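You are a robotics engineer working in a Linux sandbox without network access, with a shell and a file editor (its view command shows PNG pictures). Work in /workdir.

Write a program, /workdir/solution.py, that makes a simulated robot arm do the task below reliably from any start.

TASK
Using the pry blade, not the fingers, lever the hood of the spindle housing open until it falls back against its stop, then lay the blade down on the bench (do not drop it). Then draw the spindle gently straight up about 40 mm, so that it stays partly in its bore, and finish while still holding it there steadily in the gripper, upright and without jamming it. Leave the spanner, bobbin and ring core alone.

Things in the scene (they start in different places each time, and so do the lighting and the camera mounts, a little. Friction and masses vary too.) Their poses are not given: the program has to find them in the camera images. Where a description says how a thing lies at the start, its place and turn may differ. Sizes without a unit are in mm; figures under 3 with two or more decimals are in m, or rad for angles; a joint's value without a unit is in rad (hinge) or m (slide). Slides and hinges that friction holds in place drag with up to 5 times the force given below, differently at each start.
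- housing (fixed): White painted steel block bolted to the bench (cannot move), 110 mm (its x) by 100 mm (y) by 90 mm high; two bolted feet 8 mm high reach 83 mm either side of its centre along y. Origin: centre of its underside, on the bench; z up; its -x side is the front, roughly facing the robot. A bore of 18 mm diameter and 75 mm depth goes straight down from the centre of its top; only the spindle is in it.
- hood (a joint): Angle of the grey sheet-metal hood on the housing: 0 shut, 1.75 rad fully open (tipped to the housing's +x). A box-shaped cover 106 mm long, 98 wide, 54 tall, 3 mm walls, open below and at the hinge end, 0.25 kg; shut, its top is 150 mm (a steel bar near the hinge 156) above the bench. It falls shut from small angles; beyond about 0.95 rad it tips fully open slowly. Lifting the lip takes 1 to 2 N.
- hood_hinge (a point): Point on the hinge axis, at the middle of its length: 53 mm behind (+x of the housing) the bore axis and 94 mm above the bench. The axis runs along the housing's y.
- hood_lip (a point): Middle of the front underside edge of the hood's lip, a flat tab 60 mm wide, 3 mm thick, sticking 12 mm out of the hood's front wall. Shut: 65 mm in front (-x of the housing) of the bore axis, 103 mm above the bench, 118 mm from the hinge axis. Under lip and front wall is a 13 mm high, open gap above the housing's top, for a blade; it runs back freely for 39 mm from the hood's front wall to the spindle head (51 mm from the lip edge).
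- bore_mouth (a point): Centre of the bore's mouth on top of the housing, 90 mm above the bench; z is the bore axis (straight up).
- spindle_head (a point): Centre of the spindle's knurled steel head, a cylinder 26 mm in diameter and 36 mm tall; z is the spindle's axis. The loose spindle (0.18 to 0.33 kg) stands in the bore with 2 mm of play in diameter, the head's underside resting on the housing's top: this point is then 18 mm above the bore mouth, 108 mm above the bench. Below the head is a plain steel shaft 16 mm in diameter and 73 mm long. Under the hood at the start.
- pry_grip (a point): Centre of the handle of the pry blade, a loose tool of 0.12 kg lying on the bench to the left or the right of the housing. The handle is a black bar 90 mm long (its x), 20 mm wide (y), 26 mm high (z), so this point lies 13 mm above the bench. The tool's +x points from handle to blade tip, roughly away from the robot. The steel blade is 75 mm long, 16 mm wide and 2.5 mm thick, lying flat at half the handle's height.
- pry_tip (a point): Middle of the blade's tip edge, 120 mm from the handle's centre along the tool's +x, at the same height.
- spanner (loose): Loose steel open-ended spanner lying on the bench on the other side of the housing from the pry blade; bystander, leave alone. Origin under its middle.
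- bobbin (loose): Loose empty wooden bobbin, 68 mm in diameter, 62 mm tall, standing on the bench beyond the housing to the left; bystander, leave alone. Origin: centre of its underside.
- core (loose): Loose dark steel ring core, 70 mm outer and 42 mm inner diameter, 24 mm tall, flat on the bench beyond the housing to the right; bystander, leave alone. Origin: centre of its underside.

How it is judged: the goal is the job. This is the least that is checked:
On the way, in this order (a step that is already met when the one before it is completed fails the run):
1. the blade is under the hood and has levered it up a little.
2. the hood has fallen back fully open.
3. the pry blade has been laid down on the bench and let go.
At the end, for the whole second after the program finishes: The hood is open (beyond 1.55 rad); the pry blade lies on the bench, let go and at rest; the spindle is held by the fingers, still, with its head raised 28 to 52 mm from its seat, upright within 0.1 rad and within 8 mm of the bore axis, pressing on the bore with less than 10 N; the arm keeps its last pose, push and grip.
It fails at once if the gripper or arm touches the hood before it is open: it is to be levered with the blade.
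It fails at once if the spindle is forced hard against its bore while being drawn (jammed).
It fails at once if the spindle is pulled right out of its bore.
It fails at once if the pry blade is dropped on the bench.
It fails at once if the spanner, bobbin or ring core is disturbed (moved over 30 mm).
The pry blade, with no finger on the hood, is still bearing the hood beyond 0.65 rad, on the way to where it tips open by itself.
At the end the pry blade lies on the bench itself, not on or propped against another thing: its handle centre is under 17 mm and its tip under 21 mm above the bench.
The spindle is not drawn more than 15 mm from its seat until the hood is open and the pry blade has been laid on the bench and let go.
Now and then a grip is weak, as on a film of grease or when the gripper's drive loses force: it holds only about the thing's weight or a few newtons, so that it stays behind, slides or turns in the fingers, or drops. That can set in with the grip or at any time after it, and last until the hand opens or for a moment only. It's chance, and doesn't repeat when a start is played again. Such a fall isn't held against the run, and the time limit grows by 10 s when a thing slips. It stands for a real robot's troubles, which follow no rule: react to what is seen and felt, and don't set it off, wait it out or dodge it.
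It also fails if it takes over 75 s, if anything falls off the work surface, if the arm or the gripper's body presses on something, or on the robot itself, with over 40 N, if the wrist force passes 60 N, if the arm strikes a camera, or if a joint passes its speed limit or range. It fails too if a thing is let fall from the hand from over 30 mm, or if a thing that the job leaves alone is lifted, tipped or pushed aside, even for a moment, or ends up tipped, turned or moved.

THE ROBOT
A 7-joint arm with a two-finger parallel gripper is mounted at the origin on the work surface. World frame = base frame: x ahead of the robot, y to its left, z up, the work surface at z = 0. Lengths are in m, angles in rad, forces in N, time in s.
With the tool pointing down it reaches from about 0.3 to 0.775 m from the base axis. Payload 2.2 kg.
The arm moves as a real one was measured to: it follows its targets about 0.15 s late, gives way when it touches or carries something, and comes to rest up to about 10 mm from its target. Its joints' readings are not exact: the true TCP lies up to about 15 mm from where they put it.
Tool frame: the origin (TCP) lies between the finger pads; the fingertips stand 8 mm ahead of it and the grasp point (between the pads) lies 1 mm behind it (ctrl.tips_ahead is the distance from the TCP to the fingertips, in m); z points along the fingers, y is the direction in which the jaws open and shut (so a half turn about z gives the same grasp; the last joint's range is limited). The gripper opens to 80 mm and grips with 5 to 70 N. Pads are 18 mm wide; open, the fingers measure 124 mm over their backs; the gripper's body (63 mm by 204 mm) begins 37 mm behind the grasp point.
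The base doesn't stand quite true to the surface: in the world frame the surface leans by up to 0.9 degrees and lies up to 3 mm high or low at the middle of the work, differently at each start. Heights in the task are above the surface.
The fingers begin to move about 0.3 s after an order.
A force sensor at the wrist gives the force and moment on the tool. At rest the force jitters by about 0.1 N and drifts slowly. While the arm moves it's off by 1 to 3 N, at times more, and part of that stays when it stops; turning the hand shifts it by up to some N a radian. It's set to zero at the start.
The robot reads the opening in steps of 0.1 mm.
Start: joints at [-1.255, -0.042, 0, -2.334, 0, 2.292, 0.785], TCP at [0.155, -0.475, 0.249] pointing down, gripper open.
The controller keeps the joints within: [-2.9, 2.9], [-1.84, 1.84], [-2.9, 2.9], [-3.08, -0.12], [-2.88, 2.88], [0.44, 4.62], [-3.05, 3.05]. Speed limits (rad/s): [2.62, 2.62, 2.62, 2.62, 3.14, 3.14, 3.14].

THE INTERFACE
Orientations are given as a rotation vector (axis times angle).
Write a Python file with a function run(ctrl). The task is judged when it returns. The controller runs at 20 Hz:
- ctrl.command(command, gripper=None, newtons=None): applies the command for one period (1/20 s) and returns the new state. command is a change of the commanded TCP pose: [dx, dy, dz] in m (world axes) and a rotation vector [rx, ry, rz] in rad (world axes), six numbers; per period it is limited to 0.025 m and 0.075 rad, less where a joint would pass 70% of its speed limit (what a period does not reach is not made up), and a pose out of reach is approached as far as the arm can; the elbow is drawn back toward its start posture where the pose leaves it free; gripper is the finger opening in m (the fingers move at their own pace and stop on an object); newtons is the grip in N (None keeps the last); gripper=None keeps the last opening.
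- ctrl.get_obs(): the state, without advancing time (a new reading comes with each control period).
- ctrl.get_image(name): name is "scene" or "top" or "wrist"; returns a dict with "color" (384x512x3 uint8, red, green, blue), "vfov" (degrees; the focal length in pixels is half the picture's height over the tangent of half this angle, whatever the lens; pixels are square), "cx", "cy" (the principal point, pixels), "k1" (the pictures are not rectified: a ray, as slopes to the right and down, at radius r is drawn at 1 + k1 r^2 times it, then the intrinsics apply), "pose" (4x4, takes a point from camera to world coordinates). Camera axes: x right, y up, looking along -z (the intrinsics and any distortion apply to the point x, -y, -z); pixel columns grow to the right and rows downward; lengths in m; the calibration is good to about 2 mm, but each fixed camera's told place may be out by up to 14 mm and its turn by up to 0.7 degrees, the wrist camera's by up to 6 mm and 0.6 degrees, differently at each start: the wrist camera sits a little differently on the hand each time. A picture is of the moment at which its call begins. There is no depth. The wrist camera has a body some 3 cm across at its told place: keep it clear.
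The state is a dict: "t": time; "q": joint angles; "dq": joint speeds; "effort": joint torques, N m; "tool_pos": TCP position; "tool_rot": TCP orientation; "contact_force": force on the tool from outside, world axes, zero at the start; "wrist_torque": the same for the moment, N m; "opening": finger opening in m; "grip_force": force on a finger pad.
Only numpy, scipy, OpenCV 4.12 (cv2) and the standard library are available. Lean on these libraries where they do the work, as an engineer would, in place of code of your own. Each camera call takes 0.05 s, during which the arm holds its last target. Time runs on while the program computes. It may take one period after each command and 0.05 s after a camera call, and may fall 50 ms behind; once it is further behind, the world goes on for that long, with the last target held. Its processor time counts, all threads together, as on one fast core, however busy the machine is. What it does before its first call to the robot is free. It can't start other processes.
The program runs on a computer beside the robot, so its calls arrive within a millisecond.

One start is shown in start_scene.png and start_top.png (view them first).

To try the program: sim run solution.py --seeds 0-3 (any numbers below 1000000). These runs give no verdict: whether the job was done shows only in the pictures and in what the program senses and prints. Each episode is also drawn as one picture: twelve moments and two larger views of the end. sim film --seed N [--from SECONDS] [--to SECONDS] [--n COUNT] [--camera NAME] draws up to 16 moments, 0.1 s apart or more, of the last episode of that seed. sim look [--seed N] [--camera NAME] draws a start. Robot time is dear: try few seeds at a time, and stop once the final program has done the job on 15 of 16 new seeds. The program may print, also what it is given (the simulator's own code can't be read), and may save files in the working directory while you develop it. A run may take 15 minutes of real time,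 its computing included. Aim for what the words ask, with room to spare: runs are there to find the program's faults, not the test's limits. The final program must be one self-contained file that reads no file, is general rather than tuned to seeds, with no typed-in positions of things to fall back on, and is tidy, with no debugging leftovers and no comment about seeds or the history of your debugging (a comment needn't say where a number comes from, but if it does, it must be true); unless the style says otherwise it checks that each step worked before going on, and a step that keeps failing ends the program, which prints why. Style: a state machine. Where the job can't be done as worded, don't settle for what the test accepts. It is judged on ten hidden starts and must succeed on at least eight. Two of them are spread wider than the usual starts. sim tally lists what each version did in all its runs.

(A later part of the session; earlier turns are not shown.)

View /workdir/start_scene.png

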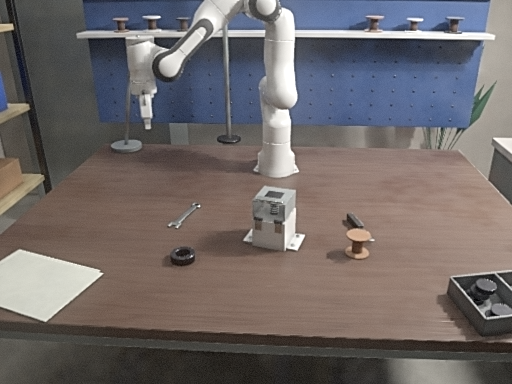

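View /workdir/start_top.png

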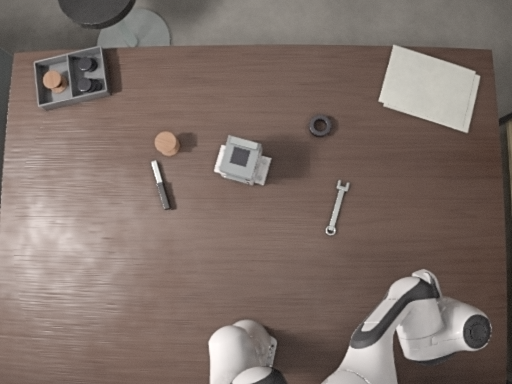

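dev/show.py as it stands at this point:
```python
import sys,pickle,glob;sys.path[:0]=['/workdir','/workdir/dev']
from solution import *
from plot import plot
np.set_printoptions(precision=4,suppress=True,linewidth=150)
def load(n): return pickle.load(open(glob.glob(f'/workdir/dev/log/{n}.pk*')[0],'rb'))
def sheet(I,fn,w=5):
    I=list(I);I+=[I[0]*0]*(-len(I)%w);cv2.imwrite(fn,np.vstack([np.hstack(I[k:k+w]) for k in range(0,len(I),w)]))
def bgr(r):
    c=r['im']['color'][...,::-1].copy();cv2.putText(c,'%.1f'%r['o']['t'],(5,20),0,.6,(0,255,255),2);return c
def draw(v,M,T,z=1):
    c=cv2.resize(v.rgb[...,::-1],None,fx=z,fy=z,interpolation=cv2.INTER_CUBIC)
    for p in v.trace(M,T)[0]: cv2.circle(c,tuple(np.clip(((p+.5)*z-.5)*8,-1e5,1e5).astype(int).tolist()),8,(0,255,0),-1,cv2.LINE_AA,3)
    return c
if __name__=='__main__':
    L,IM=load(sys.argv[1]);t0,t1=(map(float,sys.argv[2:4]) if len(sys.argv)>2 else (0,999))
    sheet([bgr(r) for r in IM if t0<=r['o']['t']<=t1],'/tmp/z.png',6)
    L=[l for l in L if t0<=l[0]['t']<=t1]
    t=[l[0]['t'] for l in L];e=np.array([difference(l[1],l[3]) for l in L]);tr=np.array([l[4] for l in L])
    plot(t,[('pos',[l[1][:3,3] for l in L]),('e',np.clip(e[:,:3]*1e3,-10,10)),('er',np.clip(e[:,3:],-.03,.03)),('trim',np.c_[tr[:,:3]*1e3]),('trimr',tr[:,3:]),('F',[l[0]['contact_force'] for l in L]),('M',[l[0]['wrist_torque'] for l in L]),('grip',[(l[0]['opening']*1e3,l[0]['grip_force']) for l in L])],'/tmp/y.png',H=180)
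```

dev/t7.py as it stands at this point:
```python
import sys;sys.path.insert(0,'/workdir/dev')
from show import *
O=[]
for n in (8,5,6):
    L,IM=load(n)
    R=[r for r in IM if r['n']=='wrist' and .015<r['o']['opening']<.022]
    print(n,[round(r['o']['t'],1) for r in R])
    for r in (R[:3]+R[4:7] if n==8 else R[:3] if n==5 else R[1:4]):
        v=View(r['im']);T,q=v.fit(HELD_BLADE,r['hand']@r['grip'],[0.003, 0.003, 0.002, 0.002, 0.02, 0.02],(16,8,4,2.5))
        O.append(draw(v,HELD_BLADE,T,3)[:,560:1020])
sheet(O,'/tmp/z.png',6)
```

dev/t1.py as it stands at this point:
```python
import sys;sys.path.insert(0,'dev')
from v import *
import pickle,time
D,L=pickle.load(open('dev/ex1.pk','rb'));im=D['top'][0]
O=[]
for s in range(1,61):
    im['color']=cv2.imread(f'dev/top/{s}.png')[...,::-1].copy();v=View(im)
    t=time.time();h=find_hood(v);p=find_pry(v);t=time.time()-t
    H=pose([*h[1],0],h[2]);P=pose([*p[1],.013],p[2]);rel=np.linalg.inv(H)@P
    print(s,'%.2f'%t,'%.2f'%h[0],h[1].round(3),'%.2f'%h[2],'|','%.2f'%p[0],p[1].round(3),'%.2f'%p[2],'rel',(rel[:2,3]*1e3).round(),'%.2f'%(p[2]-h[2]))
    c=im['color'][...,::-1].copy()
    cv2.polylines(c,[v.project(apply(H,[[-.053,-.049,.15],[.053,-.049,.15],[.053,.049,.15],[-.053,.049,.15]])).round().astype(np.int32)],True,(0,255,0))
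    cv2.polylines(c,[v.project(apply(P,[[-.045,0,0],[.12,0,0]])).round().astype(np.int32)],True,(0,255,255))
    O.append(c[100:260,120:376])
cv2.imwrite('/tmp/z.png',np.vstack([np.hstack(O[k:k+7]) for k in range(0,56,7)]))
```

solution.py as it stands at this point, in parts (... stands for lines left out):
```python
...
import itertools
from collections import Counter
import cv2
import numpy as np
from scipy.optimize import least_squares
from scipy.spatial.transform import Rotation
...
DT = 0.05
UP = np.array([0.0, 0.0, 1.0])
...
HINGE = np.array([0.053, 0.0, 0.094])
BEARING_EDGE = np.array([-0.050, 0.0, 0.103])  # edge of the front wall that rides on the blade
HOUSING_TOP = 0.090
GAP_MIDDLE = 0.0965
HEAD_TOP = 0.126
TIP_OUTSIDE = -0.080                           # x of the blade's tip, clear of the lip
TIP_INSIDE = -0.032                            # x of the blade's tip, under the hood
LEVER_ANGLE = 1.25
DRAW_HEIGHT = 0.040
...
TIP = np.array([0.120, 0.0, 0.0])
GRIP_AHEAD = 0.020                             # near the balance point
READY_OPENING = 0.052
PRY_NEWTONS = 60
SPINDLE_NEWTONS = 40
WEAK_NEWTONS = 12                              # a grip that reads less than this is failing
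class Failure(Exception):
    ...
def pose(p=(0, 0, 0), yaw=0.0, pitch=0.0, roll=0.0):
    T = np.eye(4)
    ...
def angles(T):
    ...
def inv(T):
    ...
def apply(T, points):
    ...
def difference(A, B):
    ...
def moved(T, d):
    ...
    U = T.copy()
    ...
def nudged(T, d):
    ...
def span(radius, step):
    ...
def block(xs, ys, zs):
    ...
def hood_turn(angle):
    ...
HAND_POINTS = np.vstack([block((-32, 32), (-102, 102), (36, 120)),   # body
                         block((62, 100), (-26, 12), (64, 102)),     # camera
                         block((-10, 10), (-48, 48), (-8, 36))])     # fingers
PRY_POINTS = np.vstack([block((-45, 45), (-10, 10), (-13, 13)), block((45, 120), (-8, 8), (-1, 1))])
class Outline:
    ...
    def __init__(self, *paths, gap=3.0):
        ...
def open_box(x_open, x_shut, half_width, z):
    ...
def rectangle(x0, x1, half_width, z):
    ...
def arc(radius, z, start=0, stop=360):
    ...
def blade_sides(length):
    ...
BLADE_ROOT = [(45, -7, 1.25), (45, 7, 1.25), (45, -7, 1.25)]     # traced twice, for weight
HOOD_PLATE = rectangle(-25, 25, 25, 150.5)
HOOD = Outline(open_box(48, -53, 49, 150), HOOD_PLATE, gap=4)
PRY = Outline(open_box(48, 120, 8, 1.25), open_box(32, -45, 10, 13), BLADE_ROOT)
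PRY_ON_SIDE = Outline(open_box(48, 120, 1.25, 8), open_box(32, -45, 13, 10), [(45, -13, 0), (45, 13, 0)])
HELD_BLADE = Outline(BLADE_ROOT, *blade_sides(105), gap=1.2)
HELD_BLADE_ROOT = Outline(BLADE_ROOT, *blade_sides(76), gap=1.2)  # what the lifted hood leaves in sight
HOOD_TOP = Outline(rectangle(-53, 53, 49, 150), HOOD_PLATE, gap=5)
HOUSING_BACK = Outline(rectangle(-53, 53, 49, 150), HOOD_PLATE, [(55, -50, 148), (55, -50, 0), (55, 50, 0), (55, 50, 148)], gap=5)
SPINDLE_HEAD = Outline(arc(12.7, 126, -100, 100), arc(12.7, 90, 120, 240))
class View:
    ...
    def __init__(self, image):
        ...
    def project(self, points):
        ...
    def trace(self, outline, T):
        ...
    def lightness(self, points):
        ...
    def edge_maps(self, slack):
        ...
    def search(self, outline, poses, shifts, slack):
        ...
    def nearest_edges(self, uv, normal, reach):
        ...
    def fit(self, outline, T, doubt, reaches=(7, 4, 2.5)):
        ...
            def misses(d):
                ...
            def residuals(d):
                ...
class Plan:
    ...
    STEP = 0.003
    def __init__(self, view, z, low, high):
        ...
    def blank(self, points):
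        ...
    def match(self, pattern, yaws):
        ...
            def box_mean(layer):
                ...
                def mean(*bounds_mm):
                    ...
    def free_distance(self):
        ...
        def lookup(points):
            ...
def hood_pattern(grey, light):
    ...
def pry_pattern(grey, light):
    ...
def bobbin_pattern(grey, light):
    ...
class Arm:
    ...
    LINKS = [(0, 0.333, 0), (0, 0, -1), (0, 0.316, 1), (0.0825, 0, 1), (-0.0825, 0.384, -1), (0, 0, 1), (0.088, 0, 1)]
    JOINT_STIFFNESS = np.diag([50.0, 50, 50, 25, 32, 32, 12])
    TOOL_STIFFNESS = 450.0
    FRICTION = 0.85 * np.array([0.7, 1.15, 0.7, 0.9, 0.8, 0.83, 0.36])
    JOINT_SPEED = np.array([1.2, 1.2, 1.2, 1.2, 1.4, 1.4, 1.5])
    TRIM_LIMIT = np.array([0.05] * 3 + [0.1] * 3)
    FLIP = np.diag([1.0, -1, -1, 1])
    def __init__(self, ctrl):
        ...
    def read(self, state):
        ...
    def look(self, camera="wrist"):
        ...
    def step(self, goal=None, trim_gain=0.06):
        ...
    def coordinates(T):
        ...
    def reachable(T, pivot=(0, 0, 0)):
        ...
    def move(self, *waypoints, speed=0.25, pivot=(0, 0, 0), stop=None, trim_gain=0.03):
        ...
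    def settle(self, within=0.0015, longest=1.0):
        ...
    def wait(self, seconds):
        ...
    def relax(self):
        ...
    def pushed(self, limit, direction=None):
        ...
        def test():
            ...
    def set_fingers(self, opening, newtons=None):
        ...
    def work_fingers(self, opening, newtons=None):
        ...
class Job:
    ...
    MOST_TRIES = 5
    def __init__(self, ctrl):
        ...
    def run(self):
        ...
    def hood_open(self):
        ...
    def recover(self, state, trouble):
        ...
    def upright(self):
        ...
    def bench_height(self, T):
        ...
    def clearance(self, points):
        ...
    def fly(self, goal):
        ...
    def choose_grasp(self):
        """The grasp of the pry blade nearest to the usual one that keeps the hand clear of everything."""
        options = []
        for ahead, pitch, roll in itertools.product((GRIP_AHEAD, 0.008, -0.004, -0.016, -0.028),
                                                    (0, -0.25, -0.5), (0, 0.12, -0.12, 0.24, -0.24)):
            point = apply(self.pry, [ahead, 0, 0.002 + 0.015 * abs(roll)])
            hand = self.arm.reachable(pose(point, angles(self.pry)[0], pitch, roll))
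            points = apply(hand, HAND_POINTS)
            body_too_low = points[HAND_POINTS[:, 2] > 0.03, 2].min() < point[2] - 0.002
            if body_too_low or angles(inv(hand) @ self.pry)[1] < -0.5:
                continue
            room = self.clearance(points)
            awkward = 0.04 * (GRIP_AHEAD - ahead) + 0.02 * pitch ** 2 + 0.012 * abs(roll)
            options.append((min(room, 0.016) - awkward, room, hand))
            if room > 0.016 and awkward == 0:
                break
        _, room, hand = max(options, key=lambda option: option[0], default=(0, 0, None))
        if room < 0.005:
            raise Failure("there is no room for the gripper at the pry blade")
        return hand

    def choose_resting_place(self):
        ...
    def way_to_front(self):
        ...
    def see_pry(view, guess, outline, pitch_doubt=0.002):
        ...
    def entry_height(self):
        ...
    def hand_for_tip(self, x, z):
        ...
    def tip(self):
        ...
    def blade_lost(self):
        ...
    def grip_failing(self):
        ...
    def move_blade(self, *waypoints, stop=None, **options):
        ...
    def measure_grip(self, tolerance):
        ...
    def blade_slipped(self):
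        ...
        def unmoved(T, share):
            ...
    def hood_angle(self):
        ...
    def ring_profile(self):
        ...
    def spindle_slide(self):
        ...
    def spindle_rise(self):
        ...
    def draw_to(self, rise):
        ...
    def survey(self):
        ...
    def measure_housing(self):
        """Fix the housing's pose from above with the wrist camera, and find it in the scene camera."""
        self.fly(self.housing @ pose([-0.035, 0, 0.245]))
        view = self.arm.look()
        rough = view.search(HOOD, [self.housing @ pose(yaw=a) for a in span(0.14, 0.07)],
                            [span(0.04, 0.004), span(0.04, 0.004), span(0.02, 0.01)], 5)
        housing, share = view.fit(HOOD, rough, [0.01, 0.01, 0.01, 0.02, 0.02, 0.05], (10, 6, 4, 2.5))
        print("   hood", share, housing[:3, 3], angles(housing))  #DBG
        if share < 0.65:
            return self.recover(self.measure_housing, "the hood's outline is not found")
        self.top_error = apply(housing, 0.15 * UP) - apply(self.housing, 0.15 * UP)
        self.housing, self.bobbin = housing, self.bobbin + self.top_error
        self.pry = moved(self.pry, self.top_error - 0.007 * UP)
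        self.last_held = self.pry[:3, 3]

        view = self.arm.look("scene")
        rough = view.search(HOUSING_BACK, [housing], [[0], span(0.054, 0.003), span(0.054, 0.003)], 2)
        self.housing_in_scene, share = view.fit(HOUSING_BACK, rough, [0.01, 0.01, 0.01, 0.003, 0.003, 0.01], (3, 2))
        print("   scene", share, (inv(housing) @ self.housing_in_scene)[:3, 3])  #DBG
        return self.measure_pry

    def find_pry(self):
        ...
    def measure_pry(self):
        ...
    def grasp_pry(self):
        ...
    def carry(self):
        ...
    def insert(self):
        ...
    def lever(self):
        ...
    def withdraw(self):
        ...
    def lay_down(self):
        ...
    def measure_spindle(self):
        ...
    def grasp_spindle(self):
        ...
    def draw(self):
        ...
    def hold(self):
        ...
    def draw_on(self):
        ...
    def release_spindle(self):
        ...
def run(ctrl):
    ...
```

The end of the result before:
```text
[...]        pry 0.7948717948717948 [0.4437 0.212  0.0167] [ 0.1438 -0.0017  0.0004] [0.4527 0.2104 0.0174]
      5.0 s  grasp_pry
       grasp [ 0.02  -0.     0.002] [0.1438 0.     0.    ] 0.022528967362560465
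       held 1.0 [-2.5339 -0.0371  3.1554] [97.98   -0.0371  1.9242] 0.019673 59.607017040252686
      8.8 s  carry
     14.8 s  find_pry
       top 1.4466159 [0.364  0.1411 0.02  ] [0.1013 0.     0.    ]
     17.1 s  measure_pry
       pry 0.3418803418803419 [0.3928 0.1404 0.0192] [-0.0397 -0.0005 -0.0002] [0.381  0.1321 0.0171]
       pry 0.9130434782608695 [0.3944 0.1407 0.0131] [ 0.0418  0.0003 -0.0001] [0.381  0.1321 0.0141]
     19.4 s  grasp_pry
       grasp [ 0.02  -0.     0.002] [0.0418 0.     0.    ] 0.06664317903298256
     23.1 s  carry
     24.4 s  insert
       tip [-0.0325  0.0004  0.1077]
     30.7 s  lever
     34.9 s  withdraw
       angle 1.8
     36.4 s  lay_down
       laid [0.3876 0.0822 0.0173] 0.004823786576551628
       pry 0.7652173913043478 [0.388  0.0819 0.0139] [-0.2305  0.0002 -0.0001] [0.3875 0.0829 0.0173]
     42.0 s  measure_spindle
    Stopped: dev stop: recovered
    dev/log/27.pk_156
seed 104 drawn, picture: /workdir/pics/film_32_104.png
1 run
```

```bash
cd /workdir; python3 - <<'E'
exec(open('dev/ed.py').read())
rep('''            body_too_low = points[HAND_POINTS[:, 2] > 0.03, 2].min() < point[2] - 0.002
            if body_too_low or angles(inv(hand) @ self.pry)[1] < -0.5:
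                continue
            room = self.clearance(points)
''','''            body = points[HAND_POINTS[:, 2] > 0.03]
            if body[:, 2].min() < point[2] - 0.002 or angles(inv(hand) @ self.pry)[1] < -0.5:
                continue
            room = self.clearance(points)
            if roll:    # the low end of the body could meet the ring core
                low = body[body[:, 2] < point[2] + 0.015]
                room = self.free_distance(low - self.top_error).min(initial=room)
''')
rep('''        print("   scene"''','''        if share < 0.5:
            return self.recover(self.measure_housing, "the housing is not found in the scene camera")
        print("   scene"''')
save()
E
cp solution.py dev/solution_dbg.py; sed -i '/#DBG/d' solution.py; awk 'length>120{print FILENAME": "FNR}' solution.py; sed -n '300,$p' solution.py
cat > dev/t10.py <<'E'
import sys;sys.path.insert(0,'/workdir/dev')
from show import *
import solution
D,L=pickle.load(open('dev/ex1.pk','rb'));im=D['top'][0];O=[]
class A:
    reachable=staticmethod(Arm.reachable)
    def look(s,n):return View(im)
    def set_fingers(s,o):pass
for k in range(1,61):
    im['color']=cv2.imread(f'dev/top/{k}.png')[...,::-1].copy()
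    j=Job.__new__(Job);j.arm=A();j.hood=0;j.top_error=np.zeros(3);j.survey();j.pry[2,3]=.013
    try: h=j.choose_grasp();r=inv(j.pry)@h;(abs(r[0,3]-.02)>.001 or abs(angles(r)).max()>.01) and print(k,r[0,3].round(3),angles(r).round(2),'%.3f'%j.clearance(apply(h,HAND_POINTS)))
    except Failure as e:print(k,e)
    P=j.choose_resting_place();v=View(im);c=im['color'][...,::-1].copy()
    cv2.circle(c,tuple(v.project(j.bobbin).astype(int).tolist()),11,(0,255,0))
    cv2.polylines(c,[v.project(apply(P,[[-.045,0,0],[.12,0,0]])).round().astype(np.int32)],True,(0,255,255),2)
    O.append(c[100:280,120:376])
sheet(O,'/tmp/z.png',8)
E
python3 dev/t10.py
```

View /tmp/z.png

```text
solution.py: 151
solution.py: 843
            score = pattern(*map(box_mean, cv2.split(turned)))
            i, j = np.unravel_index(score.argmax(), score.shape)
            if score[i, j] > best_score:
                xy = self.low + (A @ [j + pad - 0.5, i + pad - 0.5] + b)[::-1] * self.STEP
                best, best_score = pose([*xy, self.z], yaw), score[i, j]
        return best, best_score

    def free_distance(self):
        """Function giving the distance from points to the nearest thing that is not bench."""
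        thing = cv2.blur(np.float32((self.grey > 0.55) | (self.grey < -0.3) & (self.light > 0.2)), (3, 3)) > 0.5
        thing[[0, -1]] = thing[:, [0, -1]] = True
        distance = cv2.distanceTransform(np.uint8(~thing), cv2.DIST_L2, 3) * self.STEP

        def lookup(points):
            ij = np.clip((points[:, :2] - self.low) / self.STEP, 0, np.array(thing.shape) - 1).astype(int)
            return distance[ij[:, 0], ij[:, 1]]
        return lookup


def hood_pattern(grey, light):
    """A grey square, lighter all round than the plate in its middle."""
    rim = np.minimum.reduce([light(-50, -30, -45, 45), light(27, 50, -45, 45),
                             light(-50, 50, -45, -27), light(-50, 50, 27, 45)])
    return grey(-53, 53, -50, 50) + rim - light(-20, 20, -20, 20) - 0.3 * grey(56, 70, -50, 50)


def pry_pattern(grey, light):
    """A narrow grey bar with a dark handle and a lighter blade."""
    handle = grey(-45, 45, -10, 10) - (grey(-45, 45, -27, -15) + grey(-45, 45, 15, 27) + grey(-60, -50, -10, 10)) / 3
    blade = grey(45, 120, -7, 7) - (grey(45, 120, -24, -12) + grey(45, 120, 12, 24) + grey(125, 135, -7, 7)) / 3
    handle_light = light(-45, 45, -10, 10)
    return (2 * np.minimum(handle, blade) + np.minimum(light(45, 120, -7, 7) - handle_light, 0.5)
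            - 2 * np.maximum(handle_light, 0))


def bobbin_pattern(grey, light):
    """A patch lighter and more strongly coloured than the bench."""
    return light(-24, 24, -24, 24) - grey(-24, 24, -24, 24)


# ----------------------------------------------------------------------------------------- arm

class Arm:
    """Smooth, guarded moves of the hand, with the joints' friction made up for."""

    LINKS = [(0, 0.333, 0), (0, 0, -1), (0, 0.316, 1), (0.0825, 0, 1), (-0.0825, 0.384, -1), (0, 0, 1), (0.088, 0, 1)]
    JOINT_STIFFNESS = np.diag([50.0, 50, 50, 25, 32, 32, 12])
    TOOL_STIFFNESS = 450.0
    FRICTION = 0.85 * np.array([0.7, 1.15, 0.7, 0.9, 0.8, 0.83, 0.36])
    JOINT_SPEED = np.array([1.2, 1.2, 1.2, 1.2, 1.4, 1.4, 1.5])
    TRIM_LIMIT = np.array([0.05] * 3 + [0.1] * 3)
    FLIP = np.diag([1.0, -1, -1, 1])

    def __init__(self, ctrl):
        self.ctrl = ctrl
        self.read(ctrl.get_obs())
        self.goal = self.sent = self.pose
        self.recent = [self.goal] * 4
        self.trim, self.push = np.zeros(6), np.zeros(7)
        self.opening_order = self.newtons = None

    def read(self, state):
        self.state = state
        self.pose = moved(np.eye(4), np.r_[state["tool_pos"], state["tool_rot"]]) @ self.FLIP
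        self.force, self.opening = np.array(state["contact_force"]), state["opening"]
        T, axes, origins = np.eye(4), [], []
        for (a, d, twist), q in zip(self.LINKS, state["q"]):
            ct, c, s = 1 - abs(twist), np.cos(q), np.sin(q)
            T = T @ [[c, -s, 0, a], [s * ct, c * ct, -twist, -d * twist],
                     [s * twist, c * twist, ct, d * ct], [0, 0, 0, 1]]
            axes.append(T[:3, 2])
            origins.append(T[:3, 3])
        self.jacobian = np.c_[np.cross(axes, self.pose[:3, 3] - origins), axes].T
        self.to_joints = np.linalg.pinv(self.jacobian)
        self.velocity = self.jacobian @ state["dq"]

    def look(self, camera="wrist"):
        self.read(self.ctrl.get_obs())
        return View(self.ctrl.get_image(camera))

    def step(self, goal=None, trim_gain=0.06):
        """One control period toward the goal."""
        if goal is not None:
            self.goal = goal
        self.recent = self.recent[1:] + [self.goal]
        late = difference(self.recent[0], self.pose)
        pace = np.linalg.norm(difference(self.goal, self.recent[0]) * [1, 1, 1, 0.2, 0.2, 0.2])
        self.trim = np.clip(self.trim + trim_gain * late / (1 + pace / 0.01), -self.TRIM_LIMIT, self.TRIM_LIMIT)
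        to_go = self.to_joints @ difference(self.goal, self.pose) - 0.08 * self.to_joints @ self.velocity
        wanted = np.clip(to_go / 0.005, -1, 1)
        self.push += np.clip(0.6 * (wanted - self.push), -0.5, 0.5)
        J = self.jacobian
        stiffness = self.JOINT_STIFFNESS + self.TOOL_STIFFNESS * J[:3].T @ J[:3]
        target = moved(self.goal, self.trim + J @ np.linalg.solve(stiffness, self.FRICTION * self.push))
        d = difference(target, self.sent)
        d /= max(1, np.linalg.norm(d[:3]) / 0.024, np.linalg.norm(d[3:]) / 0.073,
                 abs(self.to_joints @ d).max() / 0.082)
        self.sent = moved(self.sent, d)
        self.read(self.ctrl.command(d, self.opening_order, self.newtons))
        if np.linalg.norm(self.force) > 40:
            self.ctrl.command(np.r_[0.01 * self.force / np.linalg.norm(self.force), 0, 0, 0])
            raise Failure("the hand has run into something")

    @staticmethod
    def coordinates(T):
        """Place and angles of a hand pose, the yaw unwrapped to lie in the last joint's range."""
        yaw, pitch, roll = angles(T)
        bearing = np.arctan2(T[1, 3], T[0, 3])
        turn = (yaw - bearing + 2.356) % (2 * np.pi) - 2.356
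        return np.r_[T[:3, 3], bearing + np.clip(turn, -2.1, 3.67), pitch, roll]

    @staticmethod
    def reachable(T, pivot=(0, 0, 0)):
        """T, leant outward about a point of the hand if the elbow cannot fold far enough for it."""
        wrist = apply(T, 0.211 * UP)
        from_shoulder = np.hypot(np.hypot(*wrist[:2]) - 0.088, wrist[2] - 0.333)
        lean = np.clip((0.222 - from_shoulder) / 0.2, 0, 0.35)
        axis = np.cross(UP, T[:3, 3])
        U = moved(T, np.r_[0, 0, 0, lean * axis / np.linalg.norm(axis)])
        return moved(U, apply(T, pivot) - apply(U, pivot))

    def move(self, *waypoints, speed=0.25, pivot=(0, 0, 0), stop=None, trim_gain=0.03):
        """Pass through the waypoints, rounding the corners a little.  False if stop() ends it early."""
        path = [self.coordinates(self.goal)]
        for end in map(self.coordinates, waypoints):
            d = end - path[-1]
            n = int(max(np.linalg.norm(d[:3]) / speed, np.linalg.norm(d[3:]) / 1.3) / DT) + 1
            path += list(np.linspace(path[-1], end, n + 1)[1:])
        ramp = 4 if speed < 0.1 else 8
        path = np.pad(path, ((ramp - 2, ramp - 1), (0, 0)), mode="edge")
        for i in range(len(path) - ramp + 1):
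            c = path[i:i + ramp].mean(0)
            start, d = self.goal, difference(self.reachable(pose(c[:3], *c[3:]), pivot), self.goal)
            n = int((abs(self.to_joints @ d) / self.JOINT_SPEED).max() / DT) + 1
            for k in range(n):
                self.step(moved(start, d * (k + 1) / n), trim_gain)
                if stop and stop():
                    return False
        return True

    def settle(self, within=0.0015, longest=1.0):
        """Wait until the hand is at its goal; a large miss is given extra time."""
        for t in np.arange(0, longest + 1.5, DT):
            self.step(trim_gain=0.12)
            d = difference(self.goal, self.pose)
            miss = np.linalg.norm(d[:3]) + 0.1 * np.linalg.norm(d[3:])
            arrived = t > 0.12 and miss < within and np.linalg.norm(self.velocity[:3]) < 5 * within
            if arrived or t > longest and miss < 0.006:
                return
        if miss > 0.012:
            raise Failure("the arm does not reach its goal")

    def wait(self, seconds):
        """Stand still; returns the mean force."""
        forces = []
        for _ in range(round(seconds / DT)):
            self.step(trim_gain=0)
            forces.append(self.force)
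        return np.mean(forces, axis=0)

    def relax(self):
        """Give up the way not yet made, so as not to push on."""
        self.goal = self.pose
        self.recent = [self.goal] * 4

    def pushed(self, limit, direction=None):
        """A stop condition: the force has changed by the limit, along the direction if one is given."""
        rest = self.wait(0.1)
        readings = [rest]

        def test():
            readings.append(self.force)
            change = np.mean(readings[-2:], axis=0) - rest
            return (np.linalg.norm(change) if direction is None else change @ direction) > limit
        return test

    def set_fingers(self, opening, newtons=None):
        self.opening_order, self.newtons = opening, newtons

    def work_fingers(self, opening, newtons=None):
        """Open or shut the fingers and wait until they have stopped."""
        self.set_fingers(opening, newtons)
        self.wait(0.45)
        for _ in range(25):
            before = self.opening
            self.wait(0.1)
            if abs(self.opening - before) < 0.0003:
                return


# ----------------------------------------------------------------------------------------- job

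class Job:
    """The state machine: each state is a method that returns the next state."""

    MOST_TRIES = 5

    def __init__(self, ctrl):
        self.arm = Arm(ctrl)
        self.housing = self.pry = self.bobbin = None
        self.housing_in_scene = None    # the housing's pose as the scene camera has it
        self.top_error = np.zeros(3)    # from the top camera's places to the wrist camera's
        self.free_distance = None
        self.grip = None                # pose of the pry blade in the hand
        self.grip_good = False
        self.last_held = None           # where the hand last had the pry blade
        self.gap_height = GAP_MIDDLE
        self.hood = 0.0                 # the hood's angle
        self.on_side = False            # after a fall the pry blade may lie with its blade upright
        self.spindle_hand = None        # pose of the hand when it holds the seated spindle
        self.spindle_rings = None
        self.idle_force = None
        self.trouble = ""

    def run(self):
        state, tries = self.survey, Counter()
        while state:
            tries[state] += 1
            if tries[state] > self.MOST_TRIES:
                raise Failure(f"{state.__name__} keeps failing: {self.trouble}")
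            print(f"{self.arm.state['t']:5.1f} s  {state.__name__}")
            state = state()

    @property
    def hood_open(self):
        return self.hood > 1.62

    def recover(self, state, trouble):
        self.trouble = trouble
        print(f"         {trouble}")
        return state

    # Planning.

    def upright(self):
        """The housing's pose with half its seen tilt: about half of that is the camera's own error."""
        yaw, pitch, roll = angles(self.housing)
        return pose(self.housing[:3, 3], yaw, pitch / 2, roll / 2)

    def bench_height(self, T):
        """Height of the bench under a pose."""
        plane = self.upright()
        return apply(plane, apply(inv(plane), T[:3, 3]) * [1, 1, 0])[2]

    def clearance(self, points):
        """Least distance from the points to the housing, its hood and the bobbin."""
        local = apply(inv(self.housing), points)
        if self.hood_open:
            boxes = [((-0.055, -0.05, -1), (0.06, 0.05, HEAD_TOP)), ((0.053, -0.05, -1), (0.135, 0.05, 0.215))]
        elif self.hood > 0:
            boxes = [((-0.065, -0.05, -1), (0.135, 0.05, 0.215))]
        else:
            boxes = [((-0.055, -0.05, -1), (0.06, 0.05, 0.156)), ((-0.065, -0.03, -1), (0, 0.03, 0.106))]
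        gaps = [np.linalg.norm(local - np.clip(local, low, high), axis=1).min() for low, high in boxes]
        aside = np.linalg.norm(points[:, :2] - self.bobbin[:2], axis=1) - 0.040
        above = points[:, 2] - self.housing[2, 3] - 0.062
        return min(*gaps, np.hypot(np.maximum(aside, 0), np.maximum(above, 0)).min())

    def fly(self, goal):
        """Take the empty hand to a goal, passing above the housing if it is in the way."""
        start, end = Arm.coordinates(self.arm.goal), Arm.coordinates(goal)
        for height in self.housing[2, 3] + np.array([0, 0.20, 0.25]):
            a, b = start.copy(), end.copy()
            a[2], b[2] = max(a[2], height), max(b[2], height)
            way = [pose(c[:3], *c[3:]) for c in np.linspace(a, b, 13)]
            if all(self.clearance(apply(T, HAND_POINTS)) > 0.025 for T in way):
                break
        self.arm.move(way[0], way[-1], goal, speed=0.35)
        self.arm.settle(within=0.004)

    def choose_grasp(self):
        """The grasp of the pry blade nearest to the usual one that keeps the hand clear of everything."""
        options = []
        for ahead, pitch, roll in itertools.product((GRIP_AHEAD, 0.008, -0.004, -0.016, -0.028),
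                                                    (0, -0.25, -0.5), (0, 0.12, -0.12, 0.24, -0.24)):
            point = apply(self.pry, [ahead, 0, 0.002 + 0.015 * abs(roll)])
            hand = self.arm.reachable(pose(point, angles(self.pry)[0], pitch, roll))
            points = apply(hand, HAND_POINTS)
            body = points[HAND_POINTS[:, 2] > 0.03]
            if body[:, 2].min() < point[2] - 0.002 or angles(inv(hand) @ self.pry)[1] < -0.5:
                continue
            room = self.clearance(points)
            if roll:    # the low end of the body could meet the ring core
                low = body[body[:, 2] < point[2] + 0.015]
                room = self.free_distance(low - self.top_error).min(initial=room)
            awkward = 0.04 * (GRIP_AHEAD - ahead) + 0.02 * pitch ** 2 + 0.012 * abs(roll)
            options.append((min(room, 0.016) - awkward, room, hand))
            if room > 0.016 and awkward == 0:
                break
        _, room, hand = max(options, key=lambda option: option[0], default=(0, 0, None))
        if room < 0.005:
            raise Failure("there is no room for the gripper at the pry blade")
        return hand

    def choose_resting_place(self):
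        """A free place for the pry blade, not far from the front of the housing."""
        yaw, best, best_score = angles(self.housing)[0], None, -np.inf
        for x, y in itertools.product(np.arange(-0.26, -0.09, 0.02), span(0.26, 0.02)):
            place = pose(apply(self.upright(), [x, y, 0.013]), yaw)
            hand = place @ pose([GRIP_AHEAD, 0, 0])
            if np.hypot(*hand[:2, 3]) < 0.37:
                continue
            room = min(self.free_distance(apply(place, PRY_POINTS) - self.top_error).min(),
                       self.clearance(apply(hand, HAND_POINTS[::7])))
            score = min(room, 0.055) - 0.05 * np.hypot(x + 0.19, y)
            if score > best_score:
                best, best_score = place, score
        return best

    def way_to_front(self):
        """Waypoints that lift the blade and take it round the housing to the housing's front."""
< truncated lines 314-461 >
...OPENING)
        return self.measure_housing

    def measure_housing(self):
        """Fix the housing's pose from above with the wrist camera, and find it in the scene camera."""
        self.fly(self.housing @ pose([-0.035, 0, 0.245]))
        view = self.arm.look()
        rough = view.search(HOOD, [self.housing @ pose(yaw=a) for a in span(0.14, 0.07)],
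                            [span(0.04, 0.004), span(0.04, 0.004), span(0.02, 0.01)], 5)
        housing, share = view.fit(HOOD, rough, [0.01, 0.01, 0.01, 0.02, 0.02, 0.05], (10, 6, 4, 2.5))
        if share < 0.65:
            return self.recover(self.measure_housing, "the hood's outline is not found")
        self.top_error = apply(housing, 0.15 * UP) - apply(self.housing, 0.15 * UP)
        self.housing, self.bobbin = housing, self.bobbin + self.top_error
        self.pry = moved(self.pry, self.top_error - 0.007 * UP)
        self.last_held = self.pry[:3, 3]

        view = self.arm.look("scene")
        rough = view.search(HOUSING_BACK, [housing], [[0], span(0.054, 0.003), span(0.054, 0.003)], 2)
        self.housing_in_scene, share = view.fit(HOUSING_BACK, rough, [0.01, 0.01, 0.01, 0.003, 0.003, 0.01], (3, 2))
        if share < 0.5:
            return self.recover(self.measure_housing, "the housing is not found in the scene camera")
        return self.measure_pry

    def find_pry(self):
        """Look for a fallen pry blade with the top camera, the arm out of the way."""
        arm = self.arm
        near = self.last_held[:2] - self.top_error[:2]
        bearing = np.arctan2(near[1], near[0])
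        bearing -= 1.1 * np.sign(bearing)
        arm.set_fingers(READY_OPENING)
        arm.move(moved(arm.goal, UP * max(0, 0.12 - arm.goal[2, 3])))
        self.fly(pose(yaw=bearing) @ pose([0.42, 0, 0.25]))
        bench = Plan(arm.look("top"), 0.02, near - 0.25, near + 0.25)
        for part in (block((-58, 58), (-55, 55), (0, 156)), block((-45, 45), (-86, 86), (0, 8))):
            bench.blank(apply(self.housing, part) - self.top_error)
        pry, score = bench.match(pry_pattern, span(np.pi, 0.1))
        if score < 0.5:
            raise Failure("the pry blade has fallen and is not to be seen")
        self.pry = moved(pry, self.top_error - 0.007 * UP)
        return self.measure_pry

    def measure_pry(self):
        """Fix the pry blade's pose with the wrist camera."""
        level = pose(np.r_[self.pry[:2, 3], self.bench_height(self.pry) + 0.013], angles(self.pry)[0])
        for height in (0.11, 0.15, 0.19, 0.25):
            hand = self.arm.reachable(level @ pose([0.03, 0, height]))
            if self.clearance(apply(hand, HAND_POINTS)) > 0.03:
                break
        self.fly(hand)
        view = self.arm.look()
        pry, share = self.see_pry(view, level, PRY)
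        if share < 0.68:
            # After a fall it can lie on its side, or lean on the housing with the handle's end on the bench.
            fits = [(pry, share), self.see_pry(view, moved(level, -0.003 * UP), PRY_ON_SIDE)]
            if self.clearance(apply(level, PRY_POINTS)) < 0.02:
                for a in (0.3, 0.5, 0.7):
                    leaning = level @ pose([0, 0, 0.045 * np.sin(a) + 0.013 * (np.cos(a) - 1)], pitch=-a)
                    fits.append(self.see_pry(view, leaning, PRY, pitch_doubt=0.05))
            pry, share = max(fits, key=lambda fit: fit[1])
        if share < 0.55:
            return self.recover(self.find_pry, "the pry blade's outline is not found")
        self.pry = pry
        return self.grasp_pry

    def grasp_pry(self):
        """Take the pry blade by its handle and lift it a little."""
        arm = self.arm
        hand = self.choose_grasp()
        hover = moved(hand, UP * (arm.goal[2, 3] - hand[2, 3]))
        arm.move(hover, moved(hand, 0.03 * UP), speed=0.13)
        arm.settle(within=0.003)
        if not arm.move(hand, speed=0.05, stop=arm.pushed(6)) and arm.pose[2, 3] > hand[2, 3] + 0.008:
            arm.relax()
            arm.move(hover, speed=0.12)
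            return self.recover(self.measure_pry, "the fingers met something on the way down")
        arm.settle(within=0.002, longest=0.5)
        held = inv(arm.pose) @ self.pry
        arm.work_fingers(0, PRY_NEWTONS)
        self.grip = pose(held[:3, 3] * [1, 0, 1], 0, angles(held)[1])
        self.on_side = arm.opening > 0.0245
        usual = self.grip[0, 3] < 0.022 and abs(angles(held)[1]) < 0.2 and abs(angles(held)[2]) < 0.08
        leaning = angles(self.pry)[1] < -0.15
        clear = 0.01 * UP - 0.05 * self.housing[:3, 0] if leaning else 0.025 * UP
        if not self.move_blade(moved(arm.goal, clear), speed=0.08) or not self.measure_grip(0.012) and usual:
            arm.move(moved(arm.goal, (hand[2, 3] - arm.goal[2, 3]) * UP), speed=0.03, stop=arm.pushed(4, UP), trim_gain=0)
            arm.relax()
            arm.work_fingers(READY_OPENING)
            arm.move(moved(arm.goal, (hover[2, 3] - arm.goal[2, 3]) * UP), speed=0.15)
            return self.recover(self.measure_pry, "the pry blade is not held firmly")
        # A cramped grasp only serves to move the blade to where it can be taken properly.
        self.grip_good = usual
        return self.carry if usual and not self.hood_open else self.lay_down

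    def carry(self):
        """Bring the blade to the front of the gap under the lip."""
        front = self.hand_for_tip(TIP_OUTSIDE - 0.005, self.entry_height())
        if not self.move_blade(*self.way_to_front(), front, speed=0.2):
            return self.recover(self.lay_down, "the grip on the pry blade failed")
        self.arm.settle(within=0.003)
        if not self.measure_grip(0.008) and self.blade_slipped():
            return self.recover(self.lay_down, "the pry blade slipped in the fingers")
        return self.insert

    def insert(self):
        """Slide the blade under the lip; if it meets an edge, the next try is higher or lower."""
        arm, height, forward = self.arm, self.entry_height(), self.housing[:3, 0]
        inside = apply(hood_turn(self.hood), BEARING_EDGE)[0] + TIP_INSIDE - BEARING_EDGE[0]
        self.move_blade(self.hand_for_tip(TIP_OUTSIDE, height), speed=0.05)
        arm.settle()
        if self.on_side and self.hood == 0:
            # An upright blade is too tall for the gap: feel for the housing's face and raise the lip first.
            self.move_blade(self.hand_for_tip(inside, height), speed=0.015, stop=arm.pushed(3, -forward))
            face, height = self.tip()[0] - 0.002, HOUSING_TOP + 0.015
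            arm.relax()
            self.move_blade(self.hand_for_tip(face, self.tip()[2]), self.hand_for_tip(face, height), speed=0.02)
            arm.settle()
        self.move_blade(self.hand_for_tip(inside, height), speed=0.03, stop=arm.pushed(4, -forward))
        arm.wait(0.15)
        depth = self.tip()[0]
        if self.grip_failing() or not self.grip_good:
            return self.recover(self.withdraw, "the grip on the pry blade failed")
        if depth < inside - 0.008:
            self.gap_height += -0.004 if depth < -0.060 else 0.004
            arm.relax()
            return self.recover(self.withdraw, "the blade missed the gap")
        return self.lever

    def lever(self):
        """Lift the hood along its arc, past the angle from which it tips open by itself."""
        for stage in np.array_split(np.linspace(self.hood, LEVER_ANGLE, 15), [3, 6, 10]):
            edges = [apply(hood_turn(a), BEARING_EDGE) for a in stage]
            way = [self.hand_for_tip(x + TIP_INSIDE - BEARING_EDGE[0], z) for x, _, z in edges]
            if not self.move_blade(*way, speed=0.06, stop=self.arm.pushed(10)):
                self.arm.relax()
                self.grip_good = False
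                return self.recover(self.withdraw, "the blade caught, or the grip failed, while levering")
            if stage[-1] < LEVER_ANGLE and self.blade_slipped():
                return self.recover(self.withdraw, "the pry blade slipped in the fingers")
        self.arm.wait(0.3)
        return self.withdraw

    def withdraw(self):
        """Draw the blade back from the hood and see where the hood comes to rest."""
        arm = self.arm
        back = max(0, self.tip()[0] - TIP_OUTSIDE + 0.005)
        arm.move(moved(arm.goal, -back * self.housing[:3, 0]), speed=0.12, pivot=apply(self.grip, TIP))
        seen = []
        for _ in range(15):
            seen.append(self.hood_angle())
            self.hood = seen[-1] if seen[-1] > 0.4 else 0.0
            if self.hood == 0 or self.hood_open or len(seen) > 3 and np.ptp(seen[-4:]) < 0.01:
                break
            arm.wait(0.25)
        if self.blade_lost():
            return self.recover(self.find_pry, "the pry blade fell from the fingers")
        if self.hood_open or not self.grip_good or self.blade_slipped():
            return self.lay_down
        return self.recover(self.insert, "the hood is not open yet")

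    def lay_down(self):
        """Lower the pry blade until the bench bears it, let go, and see that it lies there."""
        arm = self.arm
        if not self.blade_lost():
            self.blade_slipped()
        place = self.choose_resting_place()
        hand = pose((place @ inv(self.grip))[:3, 3], angles(place)[0], np.clip(-angles(self.grip)[1], 0, 0.5))
        sag = max(0, place[2, 3] - 0.013 - apply(hand @ self.grip, PRY_POINTS)[:, 2].min())
        way = self.way_to_front()
        over = moved(hand, (0.075 + sag) * UP)
        ahead = self.housing[:3, 0] * max(0, (over - way[-1])[:3, 3] @ self.housing[:3, 0])
        if not arm.move(*way, moved(over, -ahead), over, moved(hand, (0.018 + sag) * UP),
                        speed=0.2, pivot=apply(self.grip, TIP), stop=self.blade_lost):
            return self.recover(self.find_pry, "the pry blade fell from the fingers")
        arm.settle(within=0.004)
        if abs(angles(hand @ self.grip)[1]) > 0.08:
            arm.set_fingers(0, 12)      # a light grip lets the blade turn flat onto the bench
        arm.move(moved(hand, 0.012 * UP), speed=0.04, stop=arm.pushed(4, UP))
        if arm.move(moved(hand, -0.03 * UP), speed=0.015, stop=arm.pushed(3.5, UP), trim_gain=0):
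            raise Failure("the bench is not felt under the pry blade")
        if self.blade_lost():
            return self.recover(self.find_pry, "the pry blade fell from the fingers")
        self.pry = pose(np.r_[(arm.pose @ self.grip)[:2, 3], place[2, 3]], angles(place)[0])
        arm.relax()
        arm.work_fingers(READY_OPENING)
        arm.move(moved(arm.goal, 0.04 * UP), self.pry @ pose([0.03, 0, 0.09]), speed=0.15)
        if not self.hood_open:
            return self.measure_pry
        if self.see_pry(arm.look(), self.pry, PRY_ON_SIDE if self.on_side else PRY)[1] < 0.5:
            return self.recover(self.measure_pry, "the pry blade is not seen where it was laid")
        return self.measure_spindle

    def measure_spindle(self):
        """Find the spindle's head, the hand turned round to keep its camera clear of the open hood."""
        self.fly(self.housing @ pose(0.18 * UP, np.pi))
        view = self.arm.look()
        rough = view.search(SPINDLE_HEAD, [self.housing], [span(0.022, 0.001), span(0.022, 0.001), [0]], 2)
        seen, share = view.fit(SPINDLE_HEAD, rough, [0.003, 0.003, 0.0005, 0.0002, 0.0002, 0.0002], (4, 2.5))
        if share < 0.55:
            return self.recover(self.measure_spindle, "the spindle's head is not found")
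        # The camera's mounting error changes sign with the half turn, so the truth lies midway.
        self.spindle_hand = self.upright() @ pose(yaw=np.pi)
        self.spindle_hand[:3, 3] = (apply(self.housing, 0.11 * UP) + apply(seen, 0.11 * UP)) / 2
        self.spindle_seen = seen
        return self.grasp_spindle

    def grasp_spindle(self):
        arm = self.arm
        above = moved(self.spindle_hand, 0.035 * UP)
        arm.move(above, speed=0.08)
        if not arm.move(self.spindle_hand, speed=0.05, stop=arm.pushed(6)):
            arm.relax()
            arm.move(above, speed=0.08)
            return self.recover(self.measure_spindle, "the fingers met something on the way down")
        arm.settle()
        self.idle_force = arm.wait(0.2)
        arm.work_fingers(0, SPINDLE_NEWTONS)
        if not 0.023 < arm.opening < 0.029:
            return self.recover(self.release_spindle, "the fingers did not close on the spindle's head")
        self.spindle_hand = arm.goal = moved(arm.goal, arm.pose[:3, 3] - arm.goal[:3, 3])
        self.spindle_in_hand = inv(arm.pose) @ self.spindle_seen
        self.spindle_rings = self.ring_profile()
        return self.draw

    def draw(self):
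        """Draw the spindle up, watching that it comes with the fingers."""
        for rise in (DRAW_HEIGHT / 3, DRAW_HEIGHT):
            if not self.draw_to(rise):
                return self.recover(self.release_spindle, "the spindle binds in its bore")
            if self.spindle_slide() > 0.003:
                return self.recover(self.release_spindle, "the spindle slipped in the fingers")
        return self.hold

    def hold(self):
        """See that the spindle stays where it is, without load on the bore."""
        load = self.arm.wait(0.8) - self.idle_force
        slide = self.spindle_slide()
        if slide > 0.002 or self.arm.state["grip_force"] < WEAK_NEWTONS:
            return self.recover(self.release_spindle, "the spindle slipped in the fingers")
        rise, side = self.spindle_rise() - slide, np.linalg.norm(load[:2])
        if abs(rise - DRAW_HEIGHT) > 0.005 or side > 5:
            return self.recover(self.draw_on, "the spindle is off its height or presses on the bore")
        print(f"         spindle held {1000 * rise:.0f} mm up, with {side:.1f} N to the side")
        return None

    def draw_on(self):
        """Make up the last of the height and ease the load on the bore."""
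        if not self.draw_to(DRAW_HEIGHT):
            return self.recover(self.release_spindle, "the spindle binds in its bore")
        return self.hold

    def release_spindle(self):
        """Set the spindle back on its seat and let go, for a fresh grip."""
        arm = self.arm
        if arm.opening > 0.02:
            seated = moved(arm.goal, -(arm.goal[2, 3] - self.spindle_hand[2, 3]) * self.spindle_hand[:3, 2])
            arm.move(seated, speed=0.025, stop=arm.pushed(6, UP), trim_gain=0)
            arm.wait(0.15)
            arm.relax()
        arm.work_fingers(READY_OPENING)
        return self.grasp_spindle


def run(ctrl):
    try:
        Job(ctrl).run()
        print("Done: the hood is open, the pry blade is laid down and the spindle is held drawn.")
    except Failure as failure:
        print(f"Stopped: {failure}")
10 0.02 [-0.    0.    0.12] 0.017
28 -0.004 [-0.  0.  0.] 0.022
32 -0.028 [ 0.   -0.5  -0.12] 0.013
35 -0.004 [0. 0. 0.] 0.023
38 -0.028 [-0.   -0.25  0.12] 0.017
44 -0.004 [0. 0. 0.] 0.019
57 0.008 [0. 0. 0.] 0.023
```

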